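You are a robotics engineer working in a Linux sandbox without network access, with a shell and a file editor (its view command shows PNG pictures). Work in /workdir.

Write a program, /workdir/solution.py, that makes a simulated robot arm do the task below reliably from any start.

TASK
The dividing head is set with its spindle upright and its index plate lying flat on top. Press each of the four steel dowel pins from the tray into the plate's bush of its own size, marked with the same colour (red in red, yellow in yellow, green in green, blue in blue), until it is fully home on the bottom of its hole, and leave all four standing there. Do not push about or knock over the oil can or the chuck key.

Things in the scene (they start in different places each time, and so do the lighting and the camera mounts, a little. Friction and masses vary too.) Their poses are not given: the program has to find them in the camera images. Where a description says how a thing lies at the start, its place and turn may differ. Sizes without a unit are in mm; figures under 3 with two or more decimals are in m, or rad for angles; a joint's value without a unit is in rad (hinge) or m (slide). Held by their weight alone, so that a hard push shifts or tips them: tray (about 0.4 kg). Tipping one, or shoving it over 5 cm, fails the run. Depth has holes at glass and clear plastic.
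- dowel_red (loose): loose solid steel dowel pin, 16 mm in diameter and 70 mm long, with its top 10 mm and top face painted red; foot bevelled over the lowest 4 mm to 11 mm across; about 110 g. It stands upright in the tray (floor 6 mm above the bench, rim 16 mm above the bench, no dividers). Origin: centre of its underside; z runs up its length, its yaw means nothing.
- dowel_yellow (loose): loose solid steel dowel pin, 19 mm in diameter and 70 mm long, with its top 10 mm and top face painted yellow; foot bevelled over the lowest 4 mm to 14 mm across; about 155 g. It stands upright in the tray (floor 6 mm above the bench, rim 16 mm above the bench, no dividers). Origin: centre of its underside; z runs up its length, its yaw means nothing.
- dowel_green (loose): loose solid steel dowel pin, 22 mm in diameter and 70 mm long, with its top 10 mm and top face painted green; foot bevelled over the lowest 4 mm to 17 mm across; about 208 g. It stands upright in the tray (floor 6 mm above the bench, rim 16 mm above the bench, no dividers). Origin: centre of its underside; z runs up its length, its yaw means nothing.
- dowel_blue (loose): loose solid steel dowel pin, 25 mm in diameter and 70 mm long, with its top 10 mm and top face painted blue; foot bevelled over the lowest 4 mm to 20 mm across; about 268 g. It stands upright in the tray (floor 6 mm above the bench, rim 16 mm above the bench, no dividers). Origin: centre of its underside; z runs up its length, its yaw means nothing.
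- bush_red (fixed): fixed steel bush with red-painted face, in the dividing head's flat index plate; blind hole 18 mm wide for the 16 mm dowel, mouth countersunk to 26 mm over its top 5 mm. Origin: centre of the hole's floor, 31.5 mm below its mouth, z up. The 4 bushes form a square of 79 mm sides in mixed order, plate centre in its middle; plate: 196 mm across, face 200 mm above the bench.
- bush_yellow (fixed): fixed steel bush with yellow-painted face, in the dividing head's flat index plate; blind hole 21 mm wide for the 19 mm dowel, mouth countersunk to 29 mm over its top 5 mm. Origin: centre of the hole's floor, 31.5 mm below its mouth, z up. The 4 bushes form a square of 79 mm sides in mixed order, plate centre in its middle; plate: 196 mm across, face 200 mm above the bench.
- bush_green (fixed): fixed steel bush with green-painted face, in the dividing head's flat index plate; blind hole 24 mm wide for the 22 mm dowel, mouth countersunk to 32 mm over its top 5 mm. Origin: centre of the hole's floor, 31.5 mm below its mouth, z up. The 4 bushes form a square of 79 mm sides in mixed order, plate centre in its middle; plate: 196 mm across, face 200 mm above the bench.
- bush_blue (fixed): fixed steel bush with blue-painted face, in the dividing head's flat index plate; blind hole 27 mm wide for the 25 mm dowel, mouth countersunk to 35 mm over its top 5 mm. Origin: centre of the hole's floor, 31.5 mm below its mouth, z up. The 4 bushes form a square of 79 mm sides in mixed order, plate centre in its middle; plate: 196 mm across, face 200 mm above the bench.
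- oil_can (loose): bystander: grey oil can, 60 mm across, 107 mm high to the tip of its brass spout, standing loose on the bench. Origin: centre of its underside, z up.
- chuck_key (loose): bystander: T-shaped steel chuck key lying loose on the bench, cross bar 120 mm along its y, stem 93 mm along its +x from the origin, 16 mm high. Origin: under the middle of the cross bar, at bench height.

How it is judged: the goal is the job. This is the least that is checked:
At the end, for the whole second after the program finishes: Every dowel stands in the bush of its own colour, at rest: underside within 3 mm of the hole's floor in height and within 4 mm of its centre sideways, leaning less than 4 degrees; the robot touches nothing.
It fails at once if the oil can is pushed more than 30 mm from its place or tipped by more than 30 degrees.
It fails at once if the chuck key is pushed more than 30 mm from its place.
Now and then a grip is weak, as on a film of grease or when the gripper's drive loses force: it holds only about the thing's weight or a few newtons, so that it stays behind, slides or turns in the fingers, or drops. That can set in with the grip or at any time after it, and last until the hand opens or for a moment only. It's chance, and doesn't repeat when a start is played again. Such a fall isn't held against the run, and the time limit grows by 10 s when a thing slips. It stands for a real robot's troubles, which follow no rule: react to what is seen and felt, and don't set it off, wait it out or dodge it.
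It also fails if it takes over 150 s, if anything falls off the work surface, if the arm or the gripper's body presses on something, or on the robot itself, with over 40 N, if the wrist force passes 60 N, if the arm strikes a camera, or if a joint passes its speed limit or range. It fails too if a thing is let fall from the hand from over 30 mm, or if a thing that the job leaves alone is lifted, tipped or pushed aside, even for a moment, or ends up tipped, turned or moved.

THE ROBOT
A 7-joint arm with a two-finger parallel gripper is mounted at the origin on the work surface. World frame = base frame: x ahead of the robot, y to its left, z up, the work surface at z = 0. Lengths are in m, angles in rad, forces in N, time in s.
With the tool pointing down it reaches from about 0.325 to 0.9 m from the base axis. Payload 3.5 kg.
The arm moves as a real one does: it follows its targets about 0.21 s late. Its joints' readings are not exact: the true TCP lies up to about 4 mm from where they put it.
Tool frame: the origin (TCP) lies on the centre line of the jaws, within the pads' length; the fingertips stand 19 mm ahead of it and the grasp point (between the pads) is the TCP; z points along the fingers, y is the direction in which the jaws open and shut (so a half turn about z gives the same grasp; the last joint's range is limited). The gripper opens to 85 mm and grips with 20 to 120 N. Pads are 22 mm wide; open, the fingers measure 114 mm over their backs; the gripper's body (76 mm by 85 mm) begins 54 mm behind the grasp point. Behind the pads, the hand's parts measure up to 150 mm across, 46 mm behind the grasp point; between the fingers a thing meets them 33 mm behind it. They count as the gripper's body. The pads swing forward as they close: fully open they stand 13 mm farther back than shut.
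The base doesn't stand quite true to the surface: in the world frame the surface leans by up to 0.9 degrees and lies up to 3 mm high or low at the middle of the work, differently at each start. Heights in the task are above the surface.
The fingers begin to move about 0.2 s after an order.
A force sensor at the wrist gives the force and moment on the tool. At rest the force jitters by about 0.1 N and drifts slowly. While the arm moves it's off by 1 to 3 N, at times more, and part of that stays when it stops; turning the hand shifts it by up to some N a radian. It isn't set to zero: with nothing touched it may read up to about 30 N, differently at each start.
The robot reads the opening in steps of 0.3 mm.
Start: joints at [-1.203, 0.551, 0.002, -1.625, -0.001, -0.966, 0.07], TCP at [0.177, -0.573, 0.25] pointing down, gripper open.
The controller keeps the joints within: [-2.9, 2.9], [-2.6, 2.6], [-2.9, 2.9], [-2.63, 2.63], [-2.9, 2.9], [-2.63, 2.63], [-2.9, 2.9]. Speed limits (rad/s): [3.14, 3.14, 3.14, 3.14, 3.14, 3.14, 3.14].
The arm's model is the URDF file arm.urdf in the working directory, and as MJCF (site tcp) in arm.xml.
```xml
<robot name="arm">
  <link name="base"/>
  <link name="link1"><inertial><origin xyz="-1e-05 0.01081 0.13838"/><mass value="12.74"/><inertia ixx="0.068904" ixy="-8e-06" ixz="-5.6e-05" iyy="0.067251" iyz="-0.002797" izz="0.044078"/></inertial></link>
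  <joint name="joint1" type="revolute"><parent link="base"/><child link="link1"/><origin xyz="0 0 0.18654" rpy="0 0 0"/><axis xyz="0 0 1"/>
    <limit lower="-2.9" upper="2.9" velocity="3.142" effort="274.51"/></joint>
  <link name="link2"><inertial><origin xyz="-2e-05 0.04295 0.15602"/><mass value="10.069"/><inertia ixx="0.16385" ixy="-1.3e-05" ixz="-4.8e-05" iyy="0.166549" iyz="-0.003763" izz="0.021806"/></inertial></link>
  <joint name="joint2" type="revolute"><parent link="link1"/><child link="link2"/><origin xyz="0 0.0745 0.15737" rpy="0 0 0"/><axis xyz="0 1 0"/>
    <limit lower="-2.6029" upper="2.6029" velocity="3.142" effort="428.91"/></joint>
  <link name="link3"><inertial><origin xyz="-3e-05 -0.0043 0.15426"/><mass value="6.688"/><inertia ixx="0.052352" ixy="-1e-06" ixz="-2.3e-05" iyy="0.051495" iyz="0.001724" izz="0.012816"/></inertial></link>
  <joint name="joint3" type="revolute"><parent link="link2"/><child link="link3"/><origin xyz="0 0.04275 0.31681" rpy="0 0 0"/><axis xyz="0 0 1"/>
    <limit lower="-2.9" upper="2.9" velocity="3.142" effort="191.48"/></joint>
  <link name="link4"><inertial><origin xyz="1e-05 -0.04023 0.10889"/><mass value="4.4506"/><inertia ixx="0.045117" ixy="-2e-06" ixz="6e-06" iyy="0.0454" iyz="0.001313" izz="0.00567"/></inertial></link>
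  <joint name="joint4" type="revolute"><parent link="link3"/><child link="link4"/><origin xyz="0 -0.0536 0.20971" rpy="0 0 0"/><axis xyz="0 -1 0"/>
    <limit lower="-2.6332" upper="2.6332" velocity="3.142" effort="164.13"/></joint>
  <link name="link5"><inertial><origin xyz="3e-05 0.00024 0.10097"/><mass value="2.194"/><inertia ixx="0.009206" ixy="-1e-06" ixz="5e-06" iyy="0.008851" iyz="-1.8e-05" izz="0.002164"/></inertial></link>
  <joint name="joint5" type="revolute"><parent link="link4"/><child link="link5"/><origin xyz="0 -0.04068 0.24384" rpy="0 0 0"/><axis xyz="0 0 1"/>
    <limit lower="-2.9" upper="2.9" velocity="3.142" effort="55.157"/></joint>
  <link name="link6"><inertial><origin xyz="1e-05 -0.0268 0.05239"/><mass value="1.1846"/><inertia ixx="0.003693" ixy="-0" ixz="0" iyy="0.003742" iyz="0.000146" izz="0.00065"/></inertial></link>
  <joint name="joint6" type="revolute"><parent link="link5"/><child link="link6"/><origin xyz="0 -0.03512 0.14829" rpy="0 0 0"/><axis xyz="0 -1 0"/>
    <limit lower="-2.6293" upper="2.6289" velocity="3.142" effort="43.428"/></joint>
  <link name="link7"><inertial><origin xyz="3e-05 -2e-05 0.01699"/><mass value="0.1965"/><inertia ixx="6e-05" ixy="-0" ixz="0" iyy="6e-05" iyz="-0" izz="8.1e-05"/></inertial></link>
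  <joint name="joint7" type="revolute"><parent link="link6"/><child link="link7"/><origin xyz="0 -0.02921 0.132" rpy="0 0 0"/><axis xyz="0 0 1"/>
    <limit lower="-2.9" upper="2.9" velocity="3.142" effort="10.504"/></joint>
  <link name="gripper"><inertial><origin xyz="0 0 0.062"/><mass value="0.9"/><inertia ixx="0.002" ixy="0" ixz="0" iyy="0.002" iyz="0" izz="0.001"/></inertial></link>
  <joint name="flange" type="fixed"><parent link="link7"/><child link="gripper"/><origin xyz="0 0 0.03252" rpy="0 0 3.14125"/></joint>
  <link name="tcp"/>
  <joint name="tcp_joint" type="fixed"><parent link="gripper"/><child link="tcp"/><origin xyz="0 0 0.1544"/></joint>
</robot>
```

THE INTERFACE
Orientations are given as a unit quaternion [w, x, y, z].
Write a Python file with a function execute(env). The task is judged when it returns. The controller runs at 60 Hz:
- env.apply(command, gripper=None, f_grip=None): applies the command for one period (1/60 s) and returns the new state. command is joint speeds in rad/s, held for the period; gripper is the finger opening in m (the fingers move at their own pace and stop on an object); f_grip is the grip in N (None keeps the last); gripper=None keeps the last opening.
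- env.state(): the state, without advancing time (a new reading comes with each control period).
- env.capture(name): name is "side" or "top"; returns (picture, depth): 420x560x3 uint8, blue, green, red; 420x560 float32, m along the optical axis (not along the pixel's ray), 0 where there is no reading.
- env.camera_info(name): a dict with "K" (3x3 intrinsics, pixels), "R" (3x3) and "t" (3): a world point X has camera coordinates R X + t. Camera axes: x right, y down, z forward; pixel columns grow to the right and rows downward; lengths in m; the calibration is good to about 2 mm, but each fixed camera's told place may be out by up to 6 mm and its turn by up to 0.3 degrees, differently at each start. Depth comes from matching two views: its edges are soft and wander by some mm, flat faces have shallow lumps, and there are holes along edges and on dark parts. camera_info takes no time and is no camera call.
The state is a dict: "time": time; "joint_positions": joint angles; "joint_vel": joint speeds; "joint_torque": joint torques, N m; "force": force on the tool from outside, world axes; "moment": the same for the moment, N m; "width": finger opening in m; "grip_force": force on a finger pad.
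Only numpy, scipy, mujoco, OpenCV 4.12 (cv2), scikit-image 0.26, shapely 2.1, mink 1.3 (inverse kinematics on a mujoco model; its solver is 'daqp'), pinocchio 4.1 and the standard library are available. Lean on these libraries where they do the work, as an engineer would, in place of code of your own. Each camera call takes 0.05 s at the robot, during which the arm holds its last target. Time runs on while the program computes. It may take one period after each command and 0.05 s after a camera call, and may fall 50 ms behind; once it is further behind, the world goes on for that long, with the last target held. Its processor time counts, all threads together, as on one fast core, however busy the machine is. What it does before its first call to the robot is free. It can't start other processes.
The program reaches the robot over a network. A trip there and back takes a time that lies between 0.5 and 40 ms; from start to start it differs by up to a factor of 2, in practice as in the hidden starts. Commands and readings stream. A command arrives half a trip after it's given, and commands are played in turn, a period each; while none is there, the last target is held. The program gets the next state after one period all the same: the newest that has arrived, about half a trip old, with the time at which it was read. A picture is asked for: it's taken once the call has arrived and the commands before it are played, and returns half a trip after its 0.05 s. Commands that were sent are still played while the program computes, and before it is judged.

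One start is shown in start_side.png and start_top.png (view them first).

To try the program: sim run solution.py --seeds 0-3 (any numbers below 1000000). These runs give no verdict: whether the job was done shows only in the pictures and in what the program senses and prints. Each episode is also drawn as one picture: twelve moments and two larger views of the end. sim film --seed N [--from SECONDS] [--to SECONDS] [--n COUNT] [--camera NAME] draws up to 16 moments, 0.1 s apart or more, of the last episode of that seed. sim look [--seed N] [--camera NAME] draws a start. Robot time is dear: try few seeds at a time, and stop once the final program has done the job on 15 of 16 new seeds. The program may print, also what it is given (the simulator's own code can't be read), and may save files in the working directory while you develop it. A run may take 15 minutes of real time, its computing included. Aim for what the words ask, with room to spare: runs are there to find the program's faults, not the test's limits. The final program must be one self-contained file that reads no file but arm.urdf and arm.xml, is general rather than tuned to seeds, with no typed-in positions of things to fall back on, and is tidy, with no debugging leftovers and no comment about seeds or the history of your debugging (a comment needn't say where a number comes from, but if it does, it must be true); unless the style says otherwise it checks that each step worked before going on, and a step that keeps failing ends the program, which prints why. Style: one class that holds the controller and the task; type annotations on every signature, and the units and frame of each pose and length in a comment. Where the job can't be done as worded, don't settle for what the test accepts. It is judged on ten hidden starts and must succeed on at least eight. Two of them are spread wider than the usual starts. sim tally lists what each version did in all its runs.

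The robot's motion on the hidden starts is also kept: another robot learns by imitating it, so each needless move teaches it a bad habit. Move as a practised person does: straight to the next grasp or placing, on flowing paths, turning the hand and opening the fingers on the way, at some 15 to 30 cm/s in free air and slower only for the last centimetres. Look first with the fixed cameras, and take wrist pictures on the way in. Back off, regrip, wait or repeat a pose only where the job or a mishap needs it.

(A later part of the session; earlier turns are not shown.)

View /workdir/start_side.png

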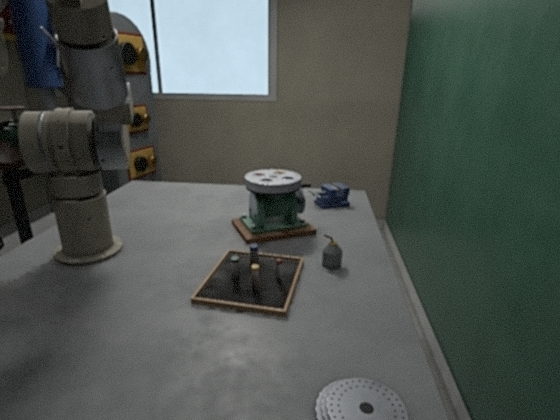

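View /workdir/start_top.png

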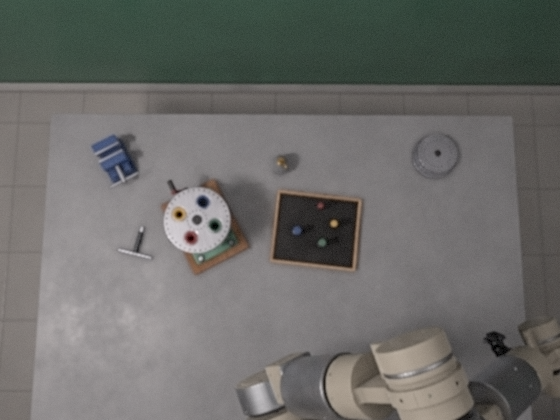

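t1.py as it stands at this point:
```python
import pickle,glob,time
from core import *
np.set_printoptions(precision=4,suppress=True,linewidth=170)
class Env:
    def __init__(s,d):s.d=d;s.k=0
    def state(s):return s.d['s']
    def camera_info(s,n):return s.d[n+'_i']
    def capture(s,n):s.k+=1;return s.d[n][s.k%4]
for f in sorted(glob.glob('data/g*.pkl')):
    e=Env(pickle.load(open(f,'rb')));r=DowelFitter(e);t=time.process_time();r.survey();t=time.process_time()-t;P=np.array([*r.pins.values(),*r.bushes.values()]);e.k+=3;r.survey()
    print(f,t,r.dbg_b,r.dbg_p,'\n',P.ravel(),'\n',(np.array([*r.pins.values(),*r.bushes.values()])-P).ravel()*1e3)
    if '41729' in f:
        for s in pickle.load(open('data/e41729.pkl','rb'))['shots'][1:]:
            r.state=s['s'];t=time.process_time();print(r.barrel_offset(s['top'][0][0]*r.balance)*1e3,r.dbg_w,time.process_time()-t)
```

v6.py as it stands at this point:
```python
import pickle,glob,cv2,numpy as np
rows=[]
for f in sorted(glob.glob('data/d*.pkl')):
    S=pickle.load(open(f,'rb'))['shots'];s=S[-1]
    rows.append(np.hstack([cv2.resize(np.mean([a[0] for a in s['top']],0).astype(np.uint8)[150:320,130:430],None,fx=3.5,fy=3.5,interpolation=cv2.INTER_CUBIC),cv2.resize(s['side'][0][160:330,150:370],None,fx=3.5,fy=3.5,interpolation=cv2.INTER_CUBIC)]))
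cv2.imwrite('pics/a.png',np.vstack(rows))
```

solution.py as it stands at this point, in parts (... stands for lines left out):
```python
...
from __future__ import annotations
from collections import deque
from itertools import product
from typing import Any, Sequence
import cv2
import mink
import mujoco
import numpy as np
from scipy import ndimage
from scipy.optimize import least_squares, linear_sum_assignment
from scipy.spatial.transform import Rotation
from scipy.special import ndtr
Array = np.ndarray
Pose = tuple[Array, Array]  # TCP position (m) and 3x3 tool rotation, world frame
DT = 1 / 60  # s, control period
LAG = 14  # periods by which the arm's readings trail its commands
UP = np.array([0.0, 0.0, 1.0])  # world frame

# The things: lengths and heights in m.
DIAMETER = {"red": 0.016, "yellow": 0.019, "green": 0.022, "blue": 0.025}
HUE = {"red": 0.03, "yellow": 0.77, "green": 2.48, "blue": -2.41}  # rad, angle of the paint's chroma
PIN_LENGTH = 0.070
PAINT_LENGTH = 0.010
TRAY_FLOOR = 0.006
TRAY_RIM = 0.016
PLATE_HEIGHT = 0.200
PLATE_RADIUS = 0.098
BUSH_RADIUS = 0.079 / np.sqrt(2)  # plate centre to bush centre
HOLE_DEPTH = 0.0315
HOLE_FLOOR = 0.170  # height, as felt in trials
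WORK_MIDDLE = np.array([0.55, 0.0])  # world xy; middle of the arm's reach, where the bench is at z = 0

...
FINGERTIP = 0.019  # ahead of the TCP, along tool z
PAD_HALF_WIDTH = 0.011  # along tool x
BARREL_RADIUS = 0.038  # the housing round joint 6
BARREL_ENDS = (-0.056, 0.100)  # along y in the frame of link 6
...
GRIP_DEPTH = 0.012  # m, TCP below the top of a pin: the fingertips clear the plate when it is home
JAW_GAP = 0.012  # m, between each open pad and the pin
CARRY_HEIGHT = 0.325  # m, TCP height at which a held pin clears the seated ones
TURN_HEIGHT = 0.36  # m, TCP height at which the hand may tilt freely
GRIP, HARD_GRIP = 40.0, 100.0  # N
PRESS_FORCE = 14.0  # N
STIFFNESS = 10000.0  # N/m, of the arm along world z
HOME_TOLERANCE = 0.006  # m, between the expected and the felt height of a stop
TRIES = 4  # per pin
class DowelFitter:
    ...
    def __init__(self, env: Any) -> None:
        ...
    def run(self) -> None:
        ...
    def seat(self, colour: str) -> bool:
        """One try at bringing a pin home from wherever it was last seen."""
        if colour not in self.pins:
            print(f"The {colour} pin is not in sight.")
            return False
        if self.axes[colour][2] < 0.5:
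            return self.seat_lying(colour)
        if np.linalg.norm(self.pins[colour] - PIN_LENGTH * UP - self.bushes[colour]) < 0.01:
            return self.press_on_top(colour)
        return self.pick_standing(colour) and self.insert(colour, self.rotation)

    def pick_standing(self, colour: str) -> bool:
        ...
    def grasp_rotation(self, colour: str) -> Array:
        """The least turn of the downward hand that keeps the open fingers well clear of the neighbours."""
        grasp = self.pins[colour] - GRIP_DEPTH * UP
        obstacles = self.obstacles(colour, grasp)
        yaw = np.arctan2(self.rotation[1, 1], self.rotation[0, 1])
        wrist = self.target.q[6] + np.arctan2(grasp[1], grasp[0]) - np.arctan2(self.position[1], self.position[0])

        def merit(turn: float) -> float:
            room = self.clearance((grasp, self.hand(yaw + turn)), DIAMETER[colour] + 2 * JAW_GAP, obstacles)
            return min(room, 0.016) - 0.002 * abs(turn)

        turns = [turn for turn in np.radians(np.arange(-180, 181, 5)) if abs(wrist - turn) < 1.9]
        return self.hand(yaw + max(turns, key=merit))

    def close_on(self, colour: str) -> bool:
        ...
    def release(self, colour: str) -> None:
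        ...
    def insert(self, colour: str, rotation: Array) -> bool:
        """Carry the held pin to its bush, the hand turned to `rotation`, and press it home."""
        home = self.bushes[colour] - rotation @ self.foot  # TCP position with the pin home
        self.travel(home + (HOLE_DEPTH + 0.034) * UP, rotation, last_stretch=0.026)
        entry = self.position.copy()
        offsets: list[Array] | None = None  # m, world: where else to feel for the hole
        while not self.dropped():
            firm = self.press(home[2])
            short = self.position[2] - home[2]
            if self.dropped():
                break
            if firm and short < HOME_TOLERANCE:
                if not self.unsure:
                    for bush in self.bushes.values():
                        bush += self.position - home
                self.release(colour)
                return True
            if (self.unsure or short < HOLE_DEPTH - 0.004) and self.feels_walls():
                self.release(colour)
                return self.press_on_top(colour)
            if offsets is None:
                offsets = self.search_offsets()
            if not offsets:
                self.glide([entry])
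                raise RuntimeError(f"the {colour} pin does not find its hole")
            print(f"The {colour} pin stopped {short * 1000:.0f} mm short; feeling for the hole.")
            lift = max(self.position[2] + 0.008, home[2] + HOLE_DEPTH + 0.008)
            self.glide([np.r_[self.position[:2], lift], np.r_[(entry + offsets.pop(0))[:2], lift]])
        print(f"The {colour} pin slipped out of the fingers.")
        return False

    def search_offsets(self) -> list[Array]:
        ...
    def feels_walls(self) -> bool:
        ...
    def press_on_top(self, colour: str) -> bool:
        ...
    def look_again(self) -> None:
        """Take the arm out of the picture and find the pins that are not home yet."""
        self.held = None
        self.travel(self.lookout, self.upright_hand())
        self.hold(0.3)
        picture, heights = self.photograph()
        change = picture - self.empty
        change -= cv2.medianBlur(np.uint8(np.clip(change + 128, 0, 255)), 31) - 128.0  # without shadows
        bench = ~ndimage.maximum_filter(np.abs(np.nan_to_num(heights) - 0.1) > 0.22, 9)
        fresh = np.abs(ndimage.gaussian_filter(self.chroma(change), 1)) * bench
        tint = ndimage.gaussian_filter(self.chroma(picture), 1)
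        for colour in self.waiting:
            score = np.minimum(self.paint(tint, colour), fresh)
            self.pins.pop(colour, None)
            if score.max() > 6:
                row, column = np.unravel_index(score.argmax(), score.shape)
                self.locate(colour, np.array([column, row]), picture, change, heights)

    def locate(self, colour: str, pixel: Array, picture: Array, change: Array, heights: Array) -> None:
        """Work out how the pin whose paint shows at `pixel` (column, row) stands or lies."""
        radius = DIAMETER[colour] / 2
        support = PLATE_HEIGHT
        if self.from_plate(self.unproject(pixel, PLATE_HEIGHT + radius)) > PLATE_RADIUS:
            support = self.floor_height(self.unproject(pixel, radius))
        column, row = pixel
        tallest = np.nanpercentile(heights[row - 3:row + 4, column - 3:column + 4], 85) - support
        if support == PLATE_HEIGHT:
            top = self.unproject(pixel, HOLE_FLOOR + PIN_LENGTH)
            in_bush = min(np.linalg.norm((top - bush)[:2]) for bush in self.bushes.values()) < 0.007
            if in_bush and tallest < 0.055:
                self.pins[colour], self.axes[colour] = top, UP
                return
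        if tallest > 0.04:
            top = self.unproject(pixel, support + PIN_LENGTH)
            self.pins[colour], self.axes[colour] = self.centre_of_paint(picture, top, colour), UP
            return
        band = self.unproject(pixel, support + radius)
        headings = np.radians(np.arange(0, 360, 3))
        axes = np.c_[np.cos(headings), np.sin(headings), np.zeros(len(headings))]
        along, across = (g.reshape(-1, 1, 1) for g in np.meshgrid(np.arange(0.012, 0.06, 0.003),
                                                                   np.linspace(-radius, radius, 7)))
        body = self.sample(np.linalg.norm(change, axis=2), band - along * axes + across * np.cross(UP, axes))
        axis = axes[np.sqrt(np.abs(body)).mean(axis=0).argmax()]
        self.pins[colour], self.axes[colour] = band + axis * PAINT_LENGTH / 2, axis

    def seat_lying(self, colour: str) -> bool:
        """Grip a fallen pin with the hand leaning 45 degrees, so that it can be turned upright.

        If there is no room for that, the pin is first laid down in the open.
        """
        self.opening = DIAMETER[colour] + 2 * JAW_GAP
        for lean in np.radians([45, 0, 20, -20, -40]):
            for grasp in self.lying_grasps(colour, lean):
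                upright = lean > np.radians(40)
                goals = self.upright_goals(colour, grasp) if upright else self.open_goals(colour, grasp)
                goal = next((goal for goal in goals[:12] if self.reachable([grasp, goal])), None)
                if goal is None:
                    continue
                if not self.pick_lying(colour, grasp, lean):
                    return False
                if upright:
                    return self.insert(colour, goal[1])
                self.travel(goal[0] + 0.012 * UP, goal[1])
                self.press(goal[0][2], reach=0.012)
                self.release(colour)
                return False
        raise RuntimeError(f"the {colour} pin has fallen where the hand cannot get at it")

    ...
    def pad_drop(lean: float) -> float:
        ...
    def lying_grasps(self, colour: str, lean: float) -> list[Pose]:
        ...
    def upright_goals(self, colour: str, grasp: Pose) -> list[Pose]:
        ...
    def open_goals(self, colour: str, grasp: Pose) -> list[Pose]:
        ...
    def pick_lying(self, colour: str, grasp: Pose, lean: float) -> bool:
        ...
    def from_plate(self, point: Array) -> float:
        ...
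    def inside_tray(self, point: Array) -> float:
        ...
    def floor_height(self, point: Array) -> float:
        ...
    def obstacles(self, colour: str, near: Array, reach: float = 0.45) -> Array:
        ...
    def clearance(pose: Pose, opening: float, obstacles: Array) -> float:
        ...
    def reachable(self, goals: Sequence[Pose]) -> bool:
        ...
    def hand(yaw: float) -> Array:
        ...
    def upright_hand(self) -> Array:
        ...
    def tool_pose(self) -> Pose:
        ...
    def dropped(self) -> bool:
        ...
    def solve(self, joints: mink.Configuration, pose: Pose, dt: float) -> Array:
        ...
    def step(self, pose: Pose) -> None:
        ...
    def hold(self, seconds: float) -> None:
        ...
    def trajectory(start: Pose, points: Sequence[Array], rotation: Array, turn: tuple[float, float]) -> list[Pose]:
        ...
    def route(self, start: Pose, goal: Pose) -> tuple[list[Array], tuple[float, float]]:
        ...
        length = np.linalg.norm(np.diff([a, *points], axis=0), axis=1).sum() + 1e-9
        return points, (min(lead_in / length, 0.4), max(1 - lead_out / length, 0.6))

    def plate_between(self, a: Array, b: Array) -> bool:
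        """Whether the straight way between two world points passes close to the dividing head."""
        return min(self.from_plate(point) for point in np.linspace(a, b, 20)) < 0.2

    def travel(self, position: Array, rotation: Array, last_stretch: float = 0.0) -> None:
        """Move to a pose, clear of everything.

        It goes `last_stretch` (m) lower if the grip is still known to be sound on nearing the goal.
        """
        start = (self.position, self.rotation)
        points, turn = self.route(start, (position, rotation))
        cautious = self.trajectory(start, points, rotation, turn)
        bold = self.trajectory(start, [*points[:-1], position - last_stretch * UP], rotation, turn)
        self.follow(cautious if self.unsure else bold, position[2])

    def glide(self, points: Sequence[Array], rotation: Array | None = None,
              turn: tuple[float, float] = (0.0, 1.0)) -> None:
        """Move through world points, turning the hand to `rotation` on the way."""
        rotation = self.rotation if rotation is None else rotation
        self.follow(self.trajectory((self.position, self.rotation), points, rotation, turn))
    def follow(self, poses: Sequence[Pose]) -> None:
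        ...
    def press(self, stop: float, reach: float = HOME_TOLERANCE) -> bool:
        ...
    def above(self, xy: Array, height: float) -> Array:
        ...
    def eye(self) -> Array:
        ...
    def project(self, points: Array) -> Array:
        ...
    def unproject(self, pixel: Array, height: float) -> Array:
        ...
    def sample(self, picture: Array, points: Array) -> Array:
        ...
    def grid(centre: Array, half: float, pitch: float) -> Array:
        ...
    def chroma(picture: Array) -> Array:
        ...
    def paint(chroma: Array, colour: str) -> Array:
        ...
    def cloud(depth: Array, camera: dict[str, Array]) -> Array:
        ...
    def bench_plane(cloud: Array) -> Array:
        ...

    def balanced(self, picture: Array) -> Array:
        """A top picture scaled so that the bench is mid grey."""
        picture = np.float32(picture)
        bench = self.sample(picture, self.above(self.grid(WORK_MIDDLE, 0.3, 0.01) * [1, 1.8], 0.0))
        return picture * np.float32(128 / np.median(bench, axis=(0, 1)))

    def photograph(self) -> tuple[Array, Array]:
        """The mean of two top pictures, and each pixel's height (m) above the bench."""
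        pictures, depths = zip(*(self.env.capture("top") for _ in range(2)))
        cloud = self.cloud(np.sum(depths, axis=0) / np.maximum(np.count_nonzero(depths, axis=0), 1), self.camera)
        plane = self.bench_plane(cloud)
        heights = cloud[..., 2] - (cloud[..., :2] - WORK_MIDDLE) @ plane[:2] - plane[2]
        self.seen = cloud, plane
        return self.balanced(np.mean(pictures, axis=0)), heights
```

```bash
cd /workdir; python - <<'E'
s=open('solution.py').read()
def rep(a,b):
    global s
    assert s.count(a)==1,a
    s=s.replace(a,b)
i=s.index("    def photograph(")
s=s[:i]+'''    def photograph(self) -> tuple[Array, Array, Array]:
        """The mean of two top pictures, each pixel's world xy and height (m), and the bench's slope."""
        pictures, depths = zip(*(self.env.capture("top") for _ in range(2)))
        cloud = self.cloud(np.sum(depths, axis=0) / np.maximum(np.count_nonzero(depths, axis=0), 1), self.camera)
        plane = self.bench_plane(cloud)
        cloud[..., 2] -= (cloud[..., :2] - WORK_MIDDLE) @ plane[:2] + plane[2]
        return self.balanced(np.mean(pictures, axis=0)), cloud, plane[:2]

    def survey(self) -> None:
        """Find the bench, the bushes, the pins and whatever else stands about."""
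        self.backdrop, cloud, slope = self.photograph()
        side = self.cloud(self.env.capture("side")[1], self.env.camera_info("side"))
        self.slope = (slope + self.bench_plane(side)[:2]) / 2
        cloud[ndimage.maximum_filter(cloud[..., 2] > 0.27, 11)] = np.nan  # the arm
        self.find_bushes(cloud)
        self.find_pins()
        self.find_clutter(cloud)

    def find_bushes(self, cloud: Array) -> None:
        """Find the plate by its height, then fit the square of bushes to its four dark holes."""
        level = cloud[(np.abs(cloud[..., 2] - PLATE_HEIGHT) < 0.02) & (cloud[..., 0] > 0.25), :2]
        if len(level) < 500:
            raise RuntimeError("the index plate is not in sight")
        centre = np.median(level, axis=0)
        for _ in range(3):
            centre = level[np.linalg.norm(level - centre, axis=1) < 1.2 * PLATE_RADIUS].mean(axis=0)
        xy = self.grid(centre, PLATE_RADIUS, 0.001)
        view = self.sample(self.backdrop, self.above(xy, PLATE_HEIGHT - 0.002))
        light = view.max(axis=2)
        ring = np.abs(np.linalg.norm(xy - centre, axis=2) - BUSH_RADIUS) < 0.022
        face = np.median(view[ring], axis=0)
        tint = self.chroma(view / face)
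        darkness = np.where(ring, ndimage.gaussian_filter(light, 4), np.inf)
        holes, tints = np.zeros(4, complex), np.zeros(4, complex)  # holes: world x + iy, m
        for i in range(4):
            distance = np.linalg.norm(xy - xy[np.unravel_index(darkness.argmin(), darkness.shape)], axis=2)
            darkness[distance < 0.04] = np.inf
            inside = distance < 0.017
            weight = np.clip(light[inside].min() + 0.35 * face.max() - light, 0, None) * inside
            holes[i] = np.tensordot(weight, xy, 2) @ [1, 1j] / weight.sum()
            tints[i] = tint[(distance > 0.011) & (distance < 0.019)].mean()
        middle = holes.mean()
        spoke = np.exp(1j * np.angle(((holes - middle) ** 4).sum()) / 4)
        square = middle + BUSH_RADIUS * spoke * 1j ** np.round(np.angle((holes - middle) / spoke) / (np.pi / 2))
        if np.abs(square - holes).max() > 0.004:
            raise RuntimeError("the holes seen in the plate do not form the square of bushes")
        match = np.cos(np.array(list(HUE.values()))[:, None] - np.angle(tints))
        self.plate = np.array([middle.real, middle.imag])
        for colour, hole in zip(HUE, square[linear_sum_assignment(match, maximize=True)[1]]):
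            self.bushes[colour] = self.above(np.array([hole.real, hole.imag]), HOLE_FLOOR)

    def find_pins(self) -> None:
        """Find the tray by its dark floor, and the pins by their painted tops within it."""
        xy = self.grid(WORK_MIDDLE, 0.66, 0.003)
        light = ndimage.gaussian_filter(self.sample(self.backdrop, self.above(xy, TRAY_FLOOR)).mean(axis=2), 1)
        dark = (light < 66) & (np.abs(xy[..., 0] - WORK_MIDDLE[0]) < 0.35)
        dark &= np.linalg.norm(xy - self.plate, axis=2) > PLATE_RADIUS + 0.03
        labels, count = ndimage.label(ndimage.binary_opening(ndimage.binary_fill_holes(dark), iterations=3))
        if count == 0:
            raise RuntimeError("the tray is not in sight")
        floor = labels == 1 + np.bincount(labels.ravel())[1:].argmax()
        self.tray = cv2.boxPoints(cv2.minAreaRect(np.float32(xy[floor]))).astype(float)
        outline = np.int32(np.round((self.tray - xy[0, 0]) / 0.003))[:, ::-1]
        within = cv2.fillConvexPoly(np.zeros(floor.shape, np.uint8), outline.copy(), 1) > 0
        tops = self.above(xy, TRAY_FLOOR + PIN_LENGTH)
        tint = ndimage.gaussian_filter(self.chroma(self.sample(self.backdrop, tops)), 1.3)
        self.empty = self.backdrop.copy()
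        felt = np.median(self.sample(self.backdrop, self.above(xy[floor][None, ::9], TRAY_FLOOR))[0], axis=0)
        for colour in DIAMETER:
            score = np.where(within, self.paint(tint, colour), 0)
            if score.max() < 6:
                raise RuntimeError(f"the {colour} pin is not in the tray")
            top = self.centre_of_paint(self.backdrop, tops[np.unravel_index(score.argmax(), score.shape)], colour)
            self.pins[colour], self.axes[colour] = top, UP
            ends = np.int32(np.round(self.project(np.array([top, top - PIN_LENGTH * UP]))))
            cv2.line(self.empty, ends[0].tolist(), ends[1].tolist(), felt.tolist(), 13)

    def centre_of_paint(self, picture: Array, top: Array, colour: str) -> Array:
        """Refine the world position (m) of an upright pin's top face."""
        centre, z = top[:2], top[2] - 0.002  # a little of the painted side shows too
        for _ in range(2):
            xy = self.grid(centre, 0.02, 0.001)
            view = self.sample(picture, np.dstack([xy, np.full(xy.shape[:2], z)]))
            paint = (self.chroma(view) * np.exp(-1j * HUE[colour])).real
            distance = np.linalg.norm(xy - centre, axis=2)
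            weight = np.clip(paint / paint[distance < 0.005].mean() - 0.3, 0, 0.5)
            weight *= distance < DIAMETER[colour] / 2 + 0.005
            centre = np.tensordot(weight, xy, 2) / weight.sum()
        return np.r_[centre, top[2]]

    def find_clutter(self, cloud: Array) -> None:
        """Fill everything that stands up from the bench, other than the tray and its pins, with points."""
        heights = ndimage.median_filter(np.nan_to_num(cloud[..., 2]), 3)
        wood = (self.chroma(self.backdrop) * np.exp(-0.4j)).real > 25  # the board under the dividing head
        to_plate = np.linalg.norm(cloud[..., :2] - self.plate, axis=2)
        keep = ((heights > 0.035) & np.isfinite(to_plate)) | (wood & (to_plate < 0.17))
        for top in self.pins.values():
            keep &= np.linalg.norm(cloud[..., :2] - top[:2], axis=2) > 0.035
        heights = np.where(heights > 0.035, heights + 0.03, 0.02)  # thin tips, like a spout, give no depth
        cells, first = np.unique(np.round(cloud[keep, :2] / 0.008), axis=0, return_index=True)
        tops = np.minimum(heights[keep][first], PLATE_HEIGHT)
        self.clutter = np.vstack([self.above(cells[tops >= level] * 0.008, level)
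                                  for level in np.linspace(0.02, PLATE_HEIGHT, 13)])

    def calibrate(self) -> None:
        """Measure the top camera's error on the arm's own wrist, and take it out of all that it has seen."""
        self.hold(0.35)
        picture = self.env.capture("top")[0]
        self.hold(2 * DT)
        self.target.update(self.state["joint_positions"])  # the first move takes up the joints' slack
        self.position, self.rotation = self.tool_pose()
        # The part of the error that is a turn of the camera grows on the way from the wrist to the bench.
        shift = -1.15 * self.barrel_offset(self.balanced(picture))
        if np.linalg.norm(shift) > 0.025:
            raise RuntimeError("the top camera does not see the wrist where the arm holds it")
        self.camera["t"] = self.camera["t"] - self.camera["R"] @ shift
        for points in (self.clutter, *self.pins.values(), *self.bushes.values()):
            points += shift
        self.plate += shift[:2]
        self.tray += shift[:2]
        self.calibrated = True

    def barrel_offset(self, picture: Array) -> Array:
        """How far (m, world, level) from its true place the wrist's beige housing appears in a top picture."""
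        link = self.actual.data.body("link6")
        axis, ray = link.xmat.reshape(3, 3)[:, 1], link.xpos - self.eye()
        outward = np.cross(axis, ray)
        outward *= np.sign(outward[:2] @ link.xpos[:2]) / np.linalg.norm(outward)
        sights = [ray + end * axis for end in BARREL_ENDS]
        skews = [abs(sight @ axis) / np.linalg.norm(np.cross(sight, axis)) for sight in sights]
        # Sample points (m) along and across the housing, leaving out its steel rings and its rib.
        a, b = np.meshgrid(np.r_[-0.08:-0.02:0.002, 0.004:0.02:0.002, 0.074:0.125:0.002],
                           np.arange(0.0, 0.058, 0.002))

        def misfit(guess: Array, now: Array, before: Array) -> Array:
            """Red minus blue, modelled less seen, for a shift along and across (mm) and the housing's tint."""
            along, across = a - guess[0] / 1000, b - guess[1] / 1000
            bulge = np.sqrt(np.clip(BARREL_RADIUS ** 2 - across ** 2, 0, None))
            inside = np.array([BARREL_RADIUS - across, along - BARREL_ENDS[0] + skews[0] * bulge,
                               BARREL_ENDS[1] + skews[1] * bulge - along])
            cover = ndtr(inside / 0.0045).prod(axis=0)
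            return (cover * guess[2] + (1 - cover) * before - now).ravel()

        offset = np.zeros(3)
        for _ in range(2):
            points = link.xpos + offset + a[..., None] * axis + b[..., None] * outward
            tints = [self.sample(p, points) @ [-1, 0, 1] for p in (picture, self.backdrop)]
            fit = least_squares(misfit, [0, 0, 18], args=tints, loss="soft_l1", f_scale=2.0, xtol=1e-3).x
            offset += (fit[0] * axis + fit[1] * outward) / 1000
        return offset - ray * offset[2] / ray[2]


def execute(env: Any) -> None:
    """Do the task; if a step keeps failing, say why and stop."""
    try:
        DowelFitter(env).run()
    except RuntimeError as reason:
        print(f"Giving up: {reason}.")
'''
rep('''        picture, heights = self.photograph()
''','''        picture, cloud, _ = self.photograph()
        heights = cloud[..., 2]
''')
rep('''    def travel(self, position: Array, rotation: Array, last_stretch: float = 0.0) -> None:
        """Move to a pose, clear of everything.

        It goes `last_stretch` (m) lower if the grip is still known to be sound on nearing the goal.
        """
        start = (self.position, self.rotation)
        points, turn = self.route(start, (position, rotation))
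        cautious = self.trajectory(start, points, rotation, turn)
        bold = self.trajectory(start, [*points[:-1], position - last_stretch * UP], rotation, turn)
        self.follow(cautious if self.unsure else bold, position[2])
''','''    def travel(self, position: Array, rotation: Array, wary: float = 0.0) -> None:
        """Move to a pose, clear of everything; stop `wary` (m) above it if the held pin may have slid."""
        start = (self.position, self.rotation)
        points, turn = self.route(start, (position, rotation))
        poses = self.trajectory(start, points, rotation, turn)
        last_stretch = sum(np.linalg.norm(pose[0] - position) < wary for pose in poses)
        self.follow(poses[:len(poses) - last_stretch])
        if not self.dropped():
            if not self.unsure:
                self.follow(poses[len(poses) - last_stretch:])
            elif last_stretch:
                self.step((np.r_[position[:2], self.position[2]], rotation))
''')
rep("home + (HOLE_DEPTH + 0.034) * UP, rotation, last_stretch=0.026)","home + (HOLE_DEPTH + 0.009) * UP, rotation, wary=0.02)")
rep('''            print(f"The {colour} pin is not in sight.")
            return False
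''','''            raise RuntimeError(f"the {colour} pin has fallen out of sight")
''')
rep("obstacles = self.obstacles(colour, grasp)\n","obstacles = self.obstacles(colour, grasp, 0.12)\n")
rep("TRAY_RIM = 0.016\n","")
rep("TRIES = 4","TRIES = 5")
open('solution.py','w').write(s)
E
cat > t3.py <<'E'
import pickle,glob,time,sys
from solution import *
np.set_printoptions(precision=3,suppress=True,linewidth=170)
class Env:
    def __init__(s,d):s.d=d;s.k=0
    def state(s):return s.d['s']
    def camera_info(s,n):return s.d[n+'_i']
    def capture(s,n):s.k+=1;return s.d[n][s.k%len(s.d[n])]
rows=[]
for f in sorted(glob.glob('data/g*.pkl')):
    e=Env(pickle.load(open(f,'rb')));r=DowelFitter(e);t=time.process_time();r.survey();print(f,time.process_time()-t,len(r.clutter),np.array(list(r.pins.values()))[:,:2].ravel())
    _,cl,_=r.photograph();print('  standing',[round(np.nanpercentile(cl[int(v)-3:int(v)+4,int(u)-3:int(u)+4,2],85),3) for u,v in r.project(np.array(list(r.pins.values())))+.5])
    try:D=pickle.load(open(f.replace('/g','/d'),'rb'))
    except: continue
    r.travel=lambda *a:0;r.hold=lambda *a:0;r.waiting=list(DIAMETER)
    for s in D['shots']:
        e.d['top']=s['top'];r.look_again();im=cv2.resize(s['top'][0][0],None,fx=2,fy=2,interpolation=cv2.INTER_CUBIC)
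        for c,p in r.pins.items():
            a,b=(r.project(np.array([p,p-.07*r.axes[c]]))*2+.5).astype(int).tolist();cv2.line(im,a,b,(255,255,255),1);cv2.putText(im,c[0]+('S' if r.axes[c][2]>.5 else 'L')+str(int(p[2]*1e3)),(a[0]+10,a[1]-10),0,.4,(0,255,255))
        rows.append(im[320:640,300:800])
cv2.imwrite('pics/a.png',np.vstack([np.hstack(rows[i:i+4]) for i in (0,4,8)]))
E
python t3.py
```

View /workdir/pics/a.png

```text
data/g41729.pkl 0.3505535870000003 8562 [ 0.524 -0.252  0.531 -0.183  0.472 -0.231  0.489 -0.304]
  standing [np.float64(0.043), np.float64(0.049), np.float64(0.061), np.float64(0.068)]
data/g55308.pkl 0.45740285999999974 8680 [ 0.403 -0.17   0.39  -0.246  0.474 -0.154  0.517 -0.201]
  standing [np.float64(0.048), np.float64(0.056), np.float64(0.066), np.float64(0.066)]
data/g62022.pkl 0.32488380999999933 8654 [ 0.443 -0.234  0.438 -0.295  0.503 -0.31   0.384 -0.241]
  standing [np.float64(0.046), np.float64(0.053), np.float64(0.055), np.float64(0.064)]
data/g62656.pkl 0.32534242000000013 8755 [ 0.592 -0.264  0.546 -0.109  0.54  -0.157  0.596 -0.201]
  standing [np.float64(0.042), np.float64(0.05), np.float64(0.057), np.float64(0.059)]
data/g63395.pkl 0.2984414199999996 8653 [ 0.476 -0.154  0.43  -0.166  0.441 -0.216  0.525 -0.137]
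  standing [np.float64(0.046), np.float64(0.056), np.float64(0.061), np.float64(0.057)]
data/g80060.pkl 0.33752695 8466 [ 0.669 -0.2    0.641 -0.267  0.594 -0.255  0.59  -0.158]
  standing [np.float64(0.039), np.float64(0.05), np.float64(0.064), np.float64(0.062)]
```

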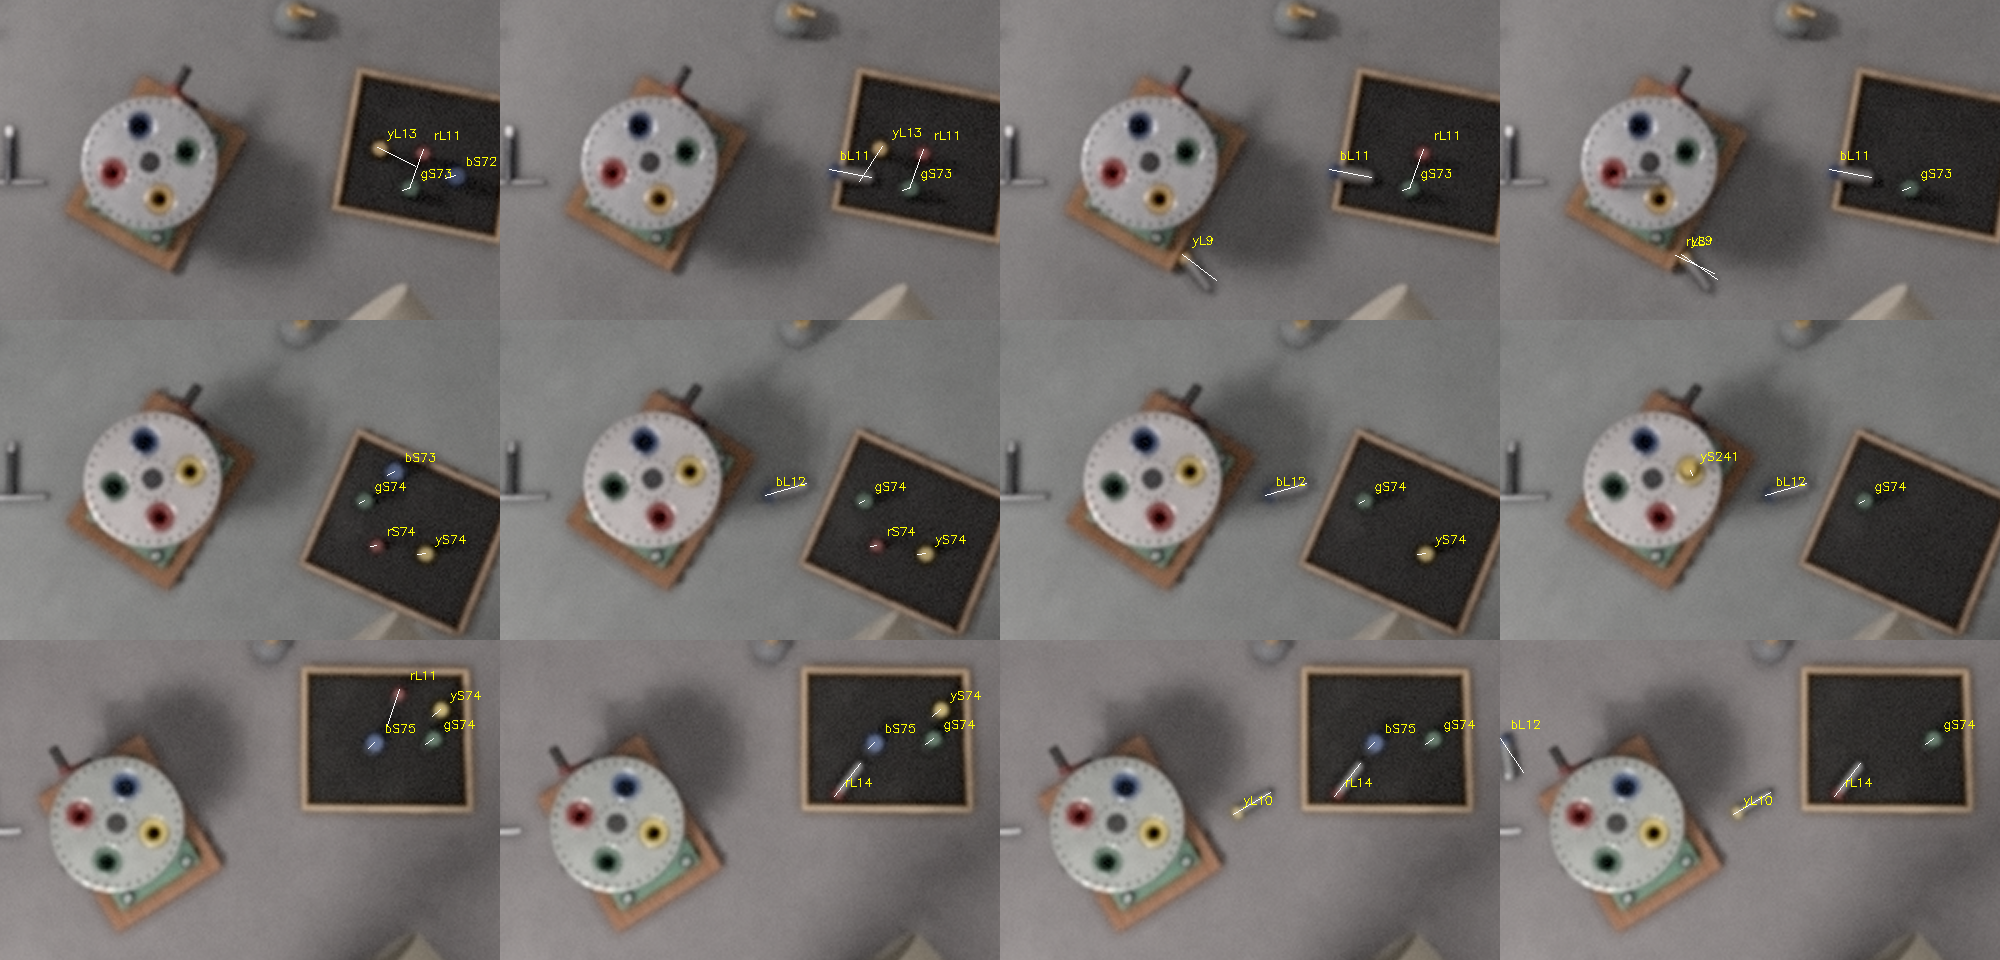

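```bash
cd /workdir; python - <<'E'
s=open('solution.py').read()
i=s.index("        column, row = pixel\n");j=s.index("    def seat_lying(")
s=s[:i]+'''        column, row = pixel
        rise = np.nanpercentile(heights[row - 3:row + 4, column - 3:column + 4], 85) - support
        band = self.unproject(pixel, support + radius)
        centre, axis, shine = self.find_shank(change.mean(axis=2), band, radius)
        seated = self.unproject(pixel, HOLE_FLOOR + PIN_LENGTH)
        in_bush = min(np.linalg.norm((seated - bush)[:2]) for bush in self.bushes.values()) < 0.009
        if in_bush and rise < 0.055 and shine < 4:
            self.pins[colour], self.axes[colour] = seated, UP
        elif rise > 3.2 * radius or (shine < 4 and rise > 2.4 * radius):  # depth rounds off thin pins
            top = self.unproject(pixel, support + PIN_LENGTH)
            self.pins[colour], self.axes[colour] = self.centre_of_paint(picture, top, colour), UP
        else:
            self.pins[colour], self.axes[colour] = centre + axis * PAINT_LENGTH / 2, axis
        print(colour,round(rise/radius,1),round(shine,1)) #DBG

    def find_shank(self, light: Array, band: Array, radius: float) -> tuple[Array, Array, float]:
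        """Follow a lying pin from its painted band (m, world) by the shine between its two dark edges.

        Returns the band's centre, the pin's axis, and the strength of the shine in grey levels.
        """
        headings = np.radians(np.arange(0, 360, 2))
        axes = np.c_[np.cos(headings), np.sin(headings), np.zeros(len(headings))]
        sides = np.cross(UP, axes)
        line = band - np.arange(0.012, 0.058, 0.003)[:, None, None] * axes
        offsets = np.linspace(-0.003, 0.003, 5)
        shine = []
        for offset in offsets:
            strips = [self.sample(light, line + (offset + k * radius) * sides) for k in (-0.9, -0.3, 0.3, 0.9)]
            ridge = (strips[1] + strips[2]) / 2 - np.maximum(strips[0], strips[3])
            shine.append((ridge.mean(axis=0) + np.percentile(ridge, 25, axis=0)) / 2)
        i, j = np.unravel_index(np.argmax(shine), np.shape(shine))
        return band + offsets[i] * sides[j], axes[j], float(shine[i][j])

'''+s[j:]
open('solution.py','w').write(s)
E
sed -i 's/fx=2,fy=2/fx=3,fy=3/; s/\*2+.5/*3+1/; s/im\[320:640,300:800\]/im[480:960,420:1200]/; s/for s in D\[.shots.\]:/for s in D["shots"][2:]:/; s/rows\[i:i+4\]) for i in (0,4,8)/rows[i:i+2]) for i in (0,2,4)/' t3.py; python t3.py | grep -v -e standing -e data | tr '\n' ';'
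```

View /workdir/pics/a.png

```text
red 4.2 2.0;yellow 1.8 25.1;green 4.6 1.8;blue 2.7 40.3;red 2.6 18.5;yellow 1.9 25.7;green 4.3 1.1;blue 2.4 38.8;yellow 5.5 1.6;green 5.4 2.2;blue 1.8 27.9;yellow 2.8 0.5;green 5.2 1.4;blue 1.9 28.7;red 1.4 42.3;yellow 1.4 33.6;green 4.9 2.1;blue 4.4 20.3;red 1.2 40.8;yellow 1.5 33.9;green 5.1 2.7;blue 1.4 31.1;
```

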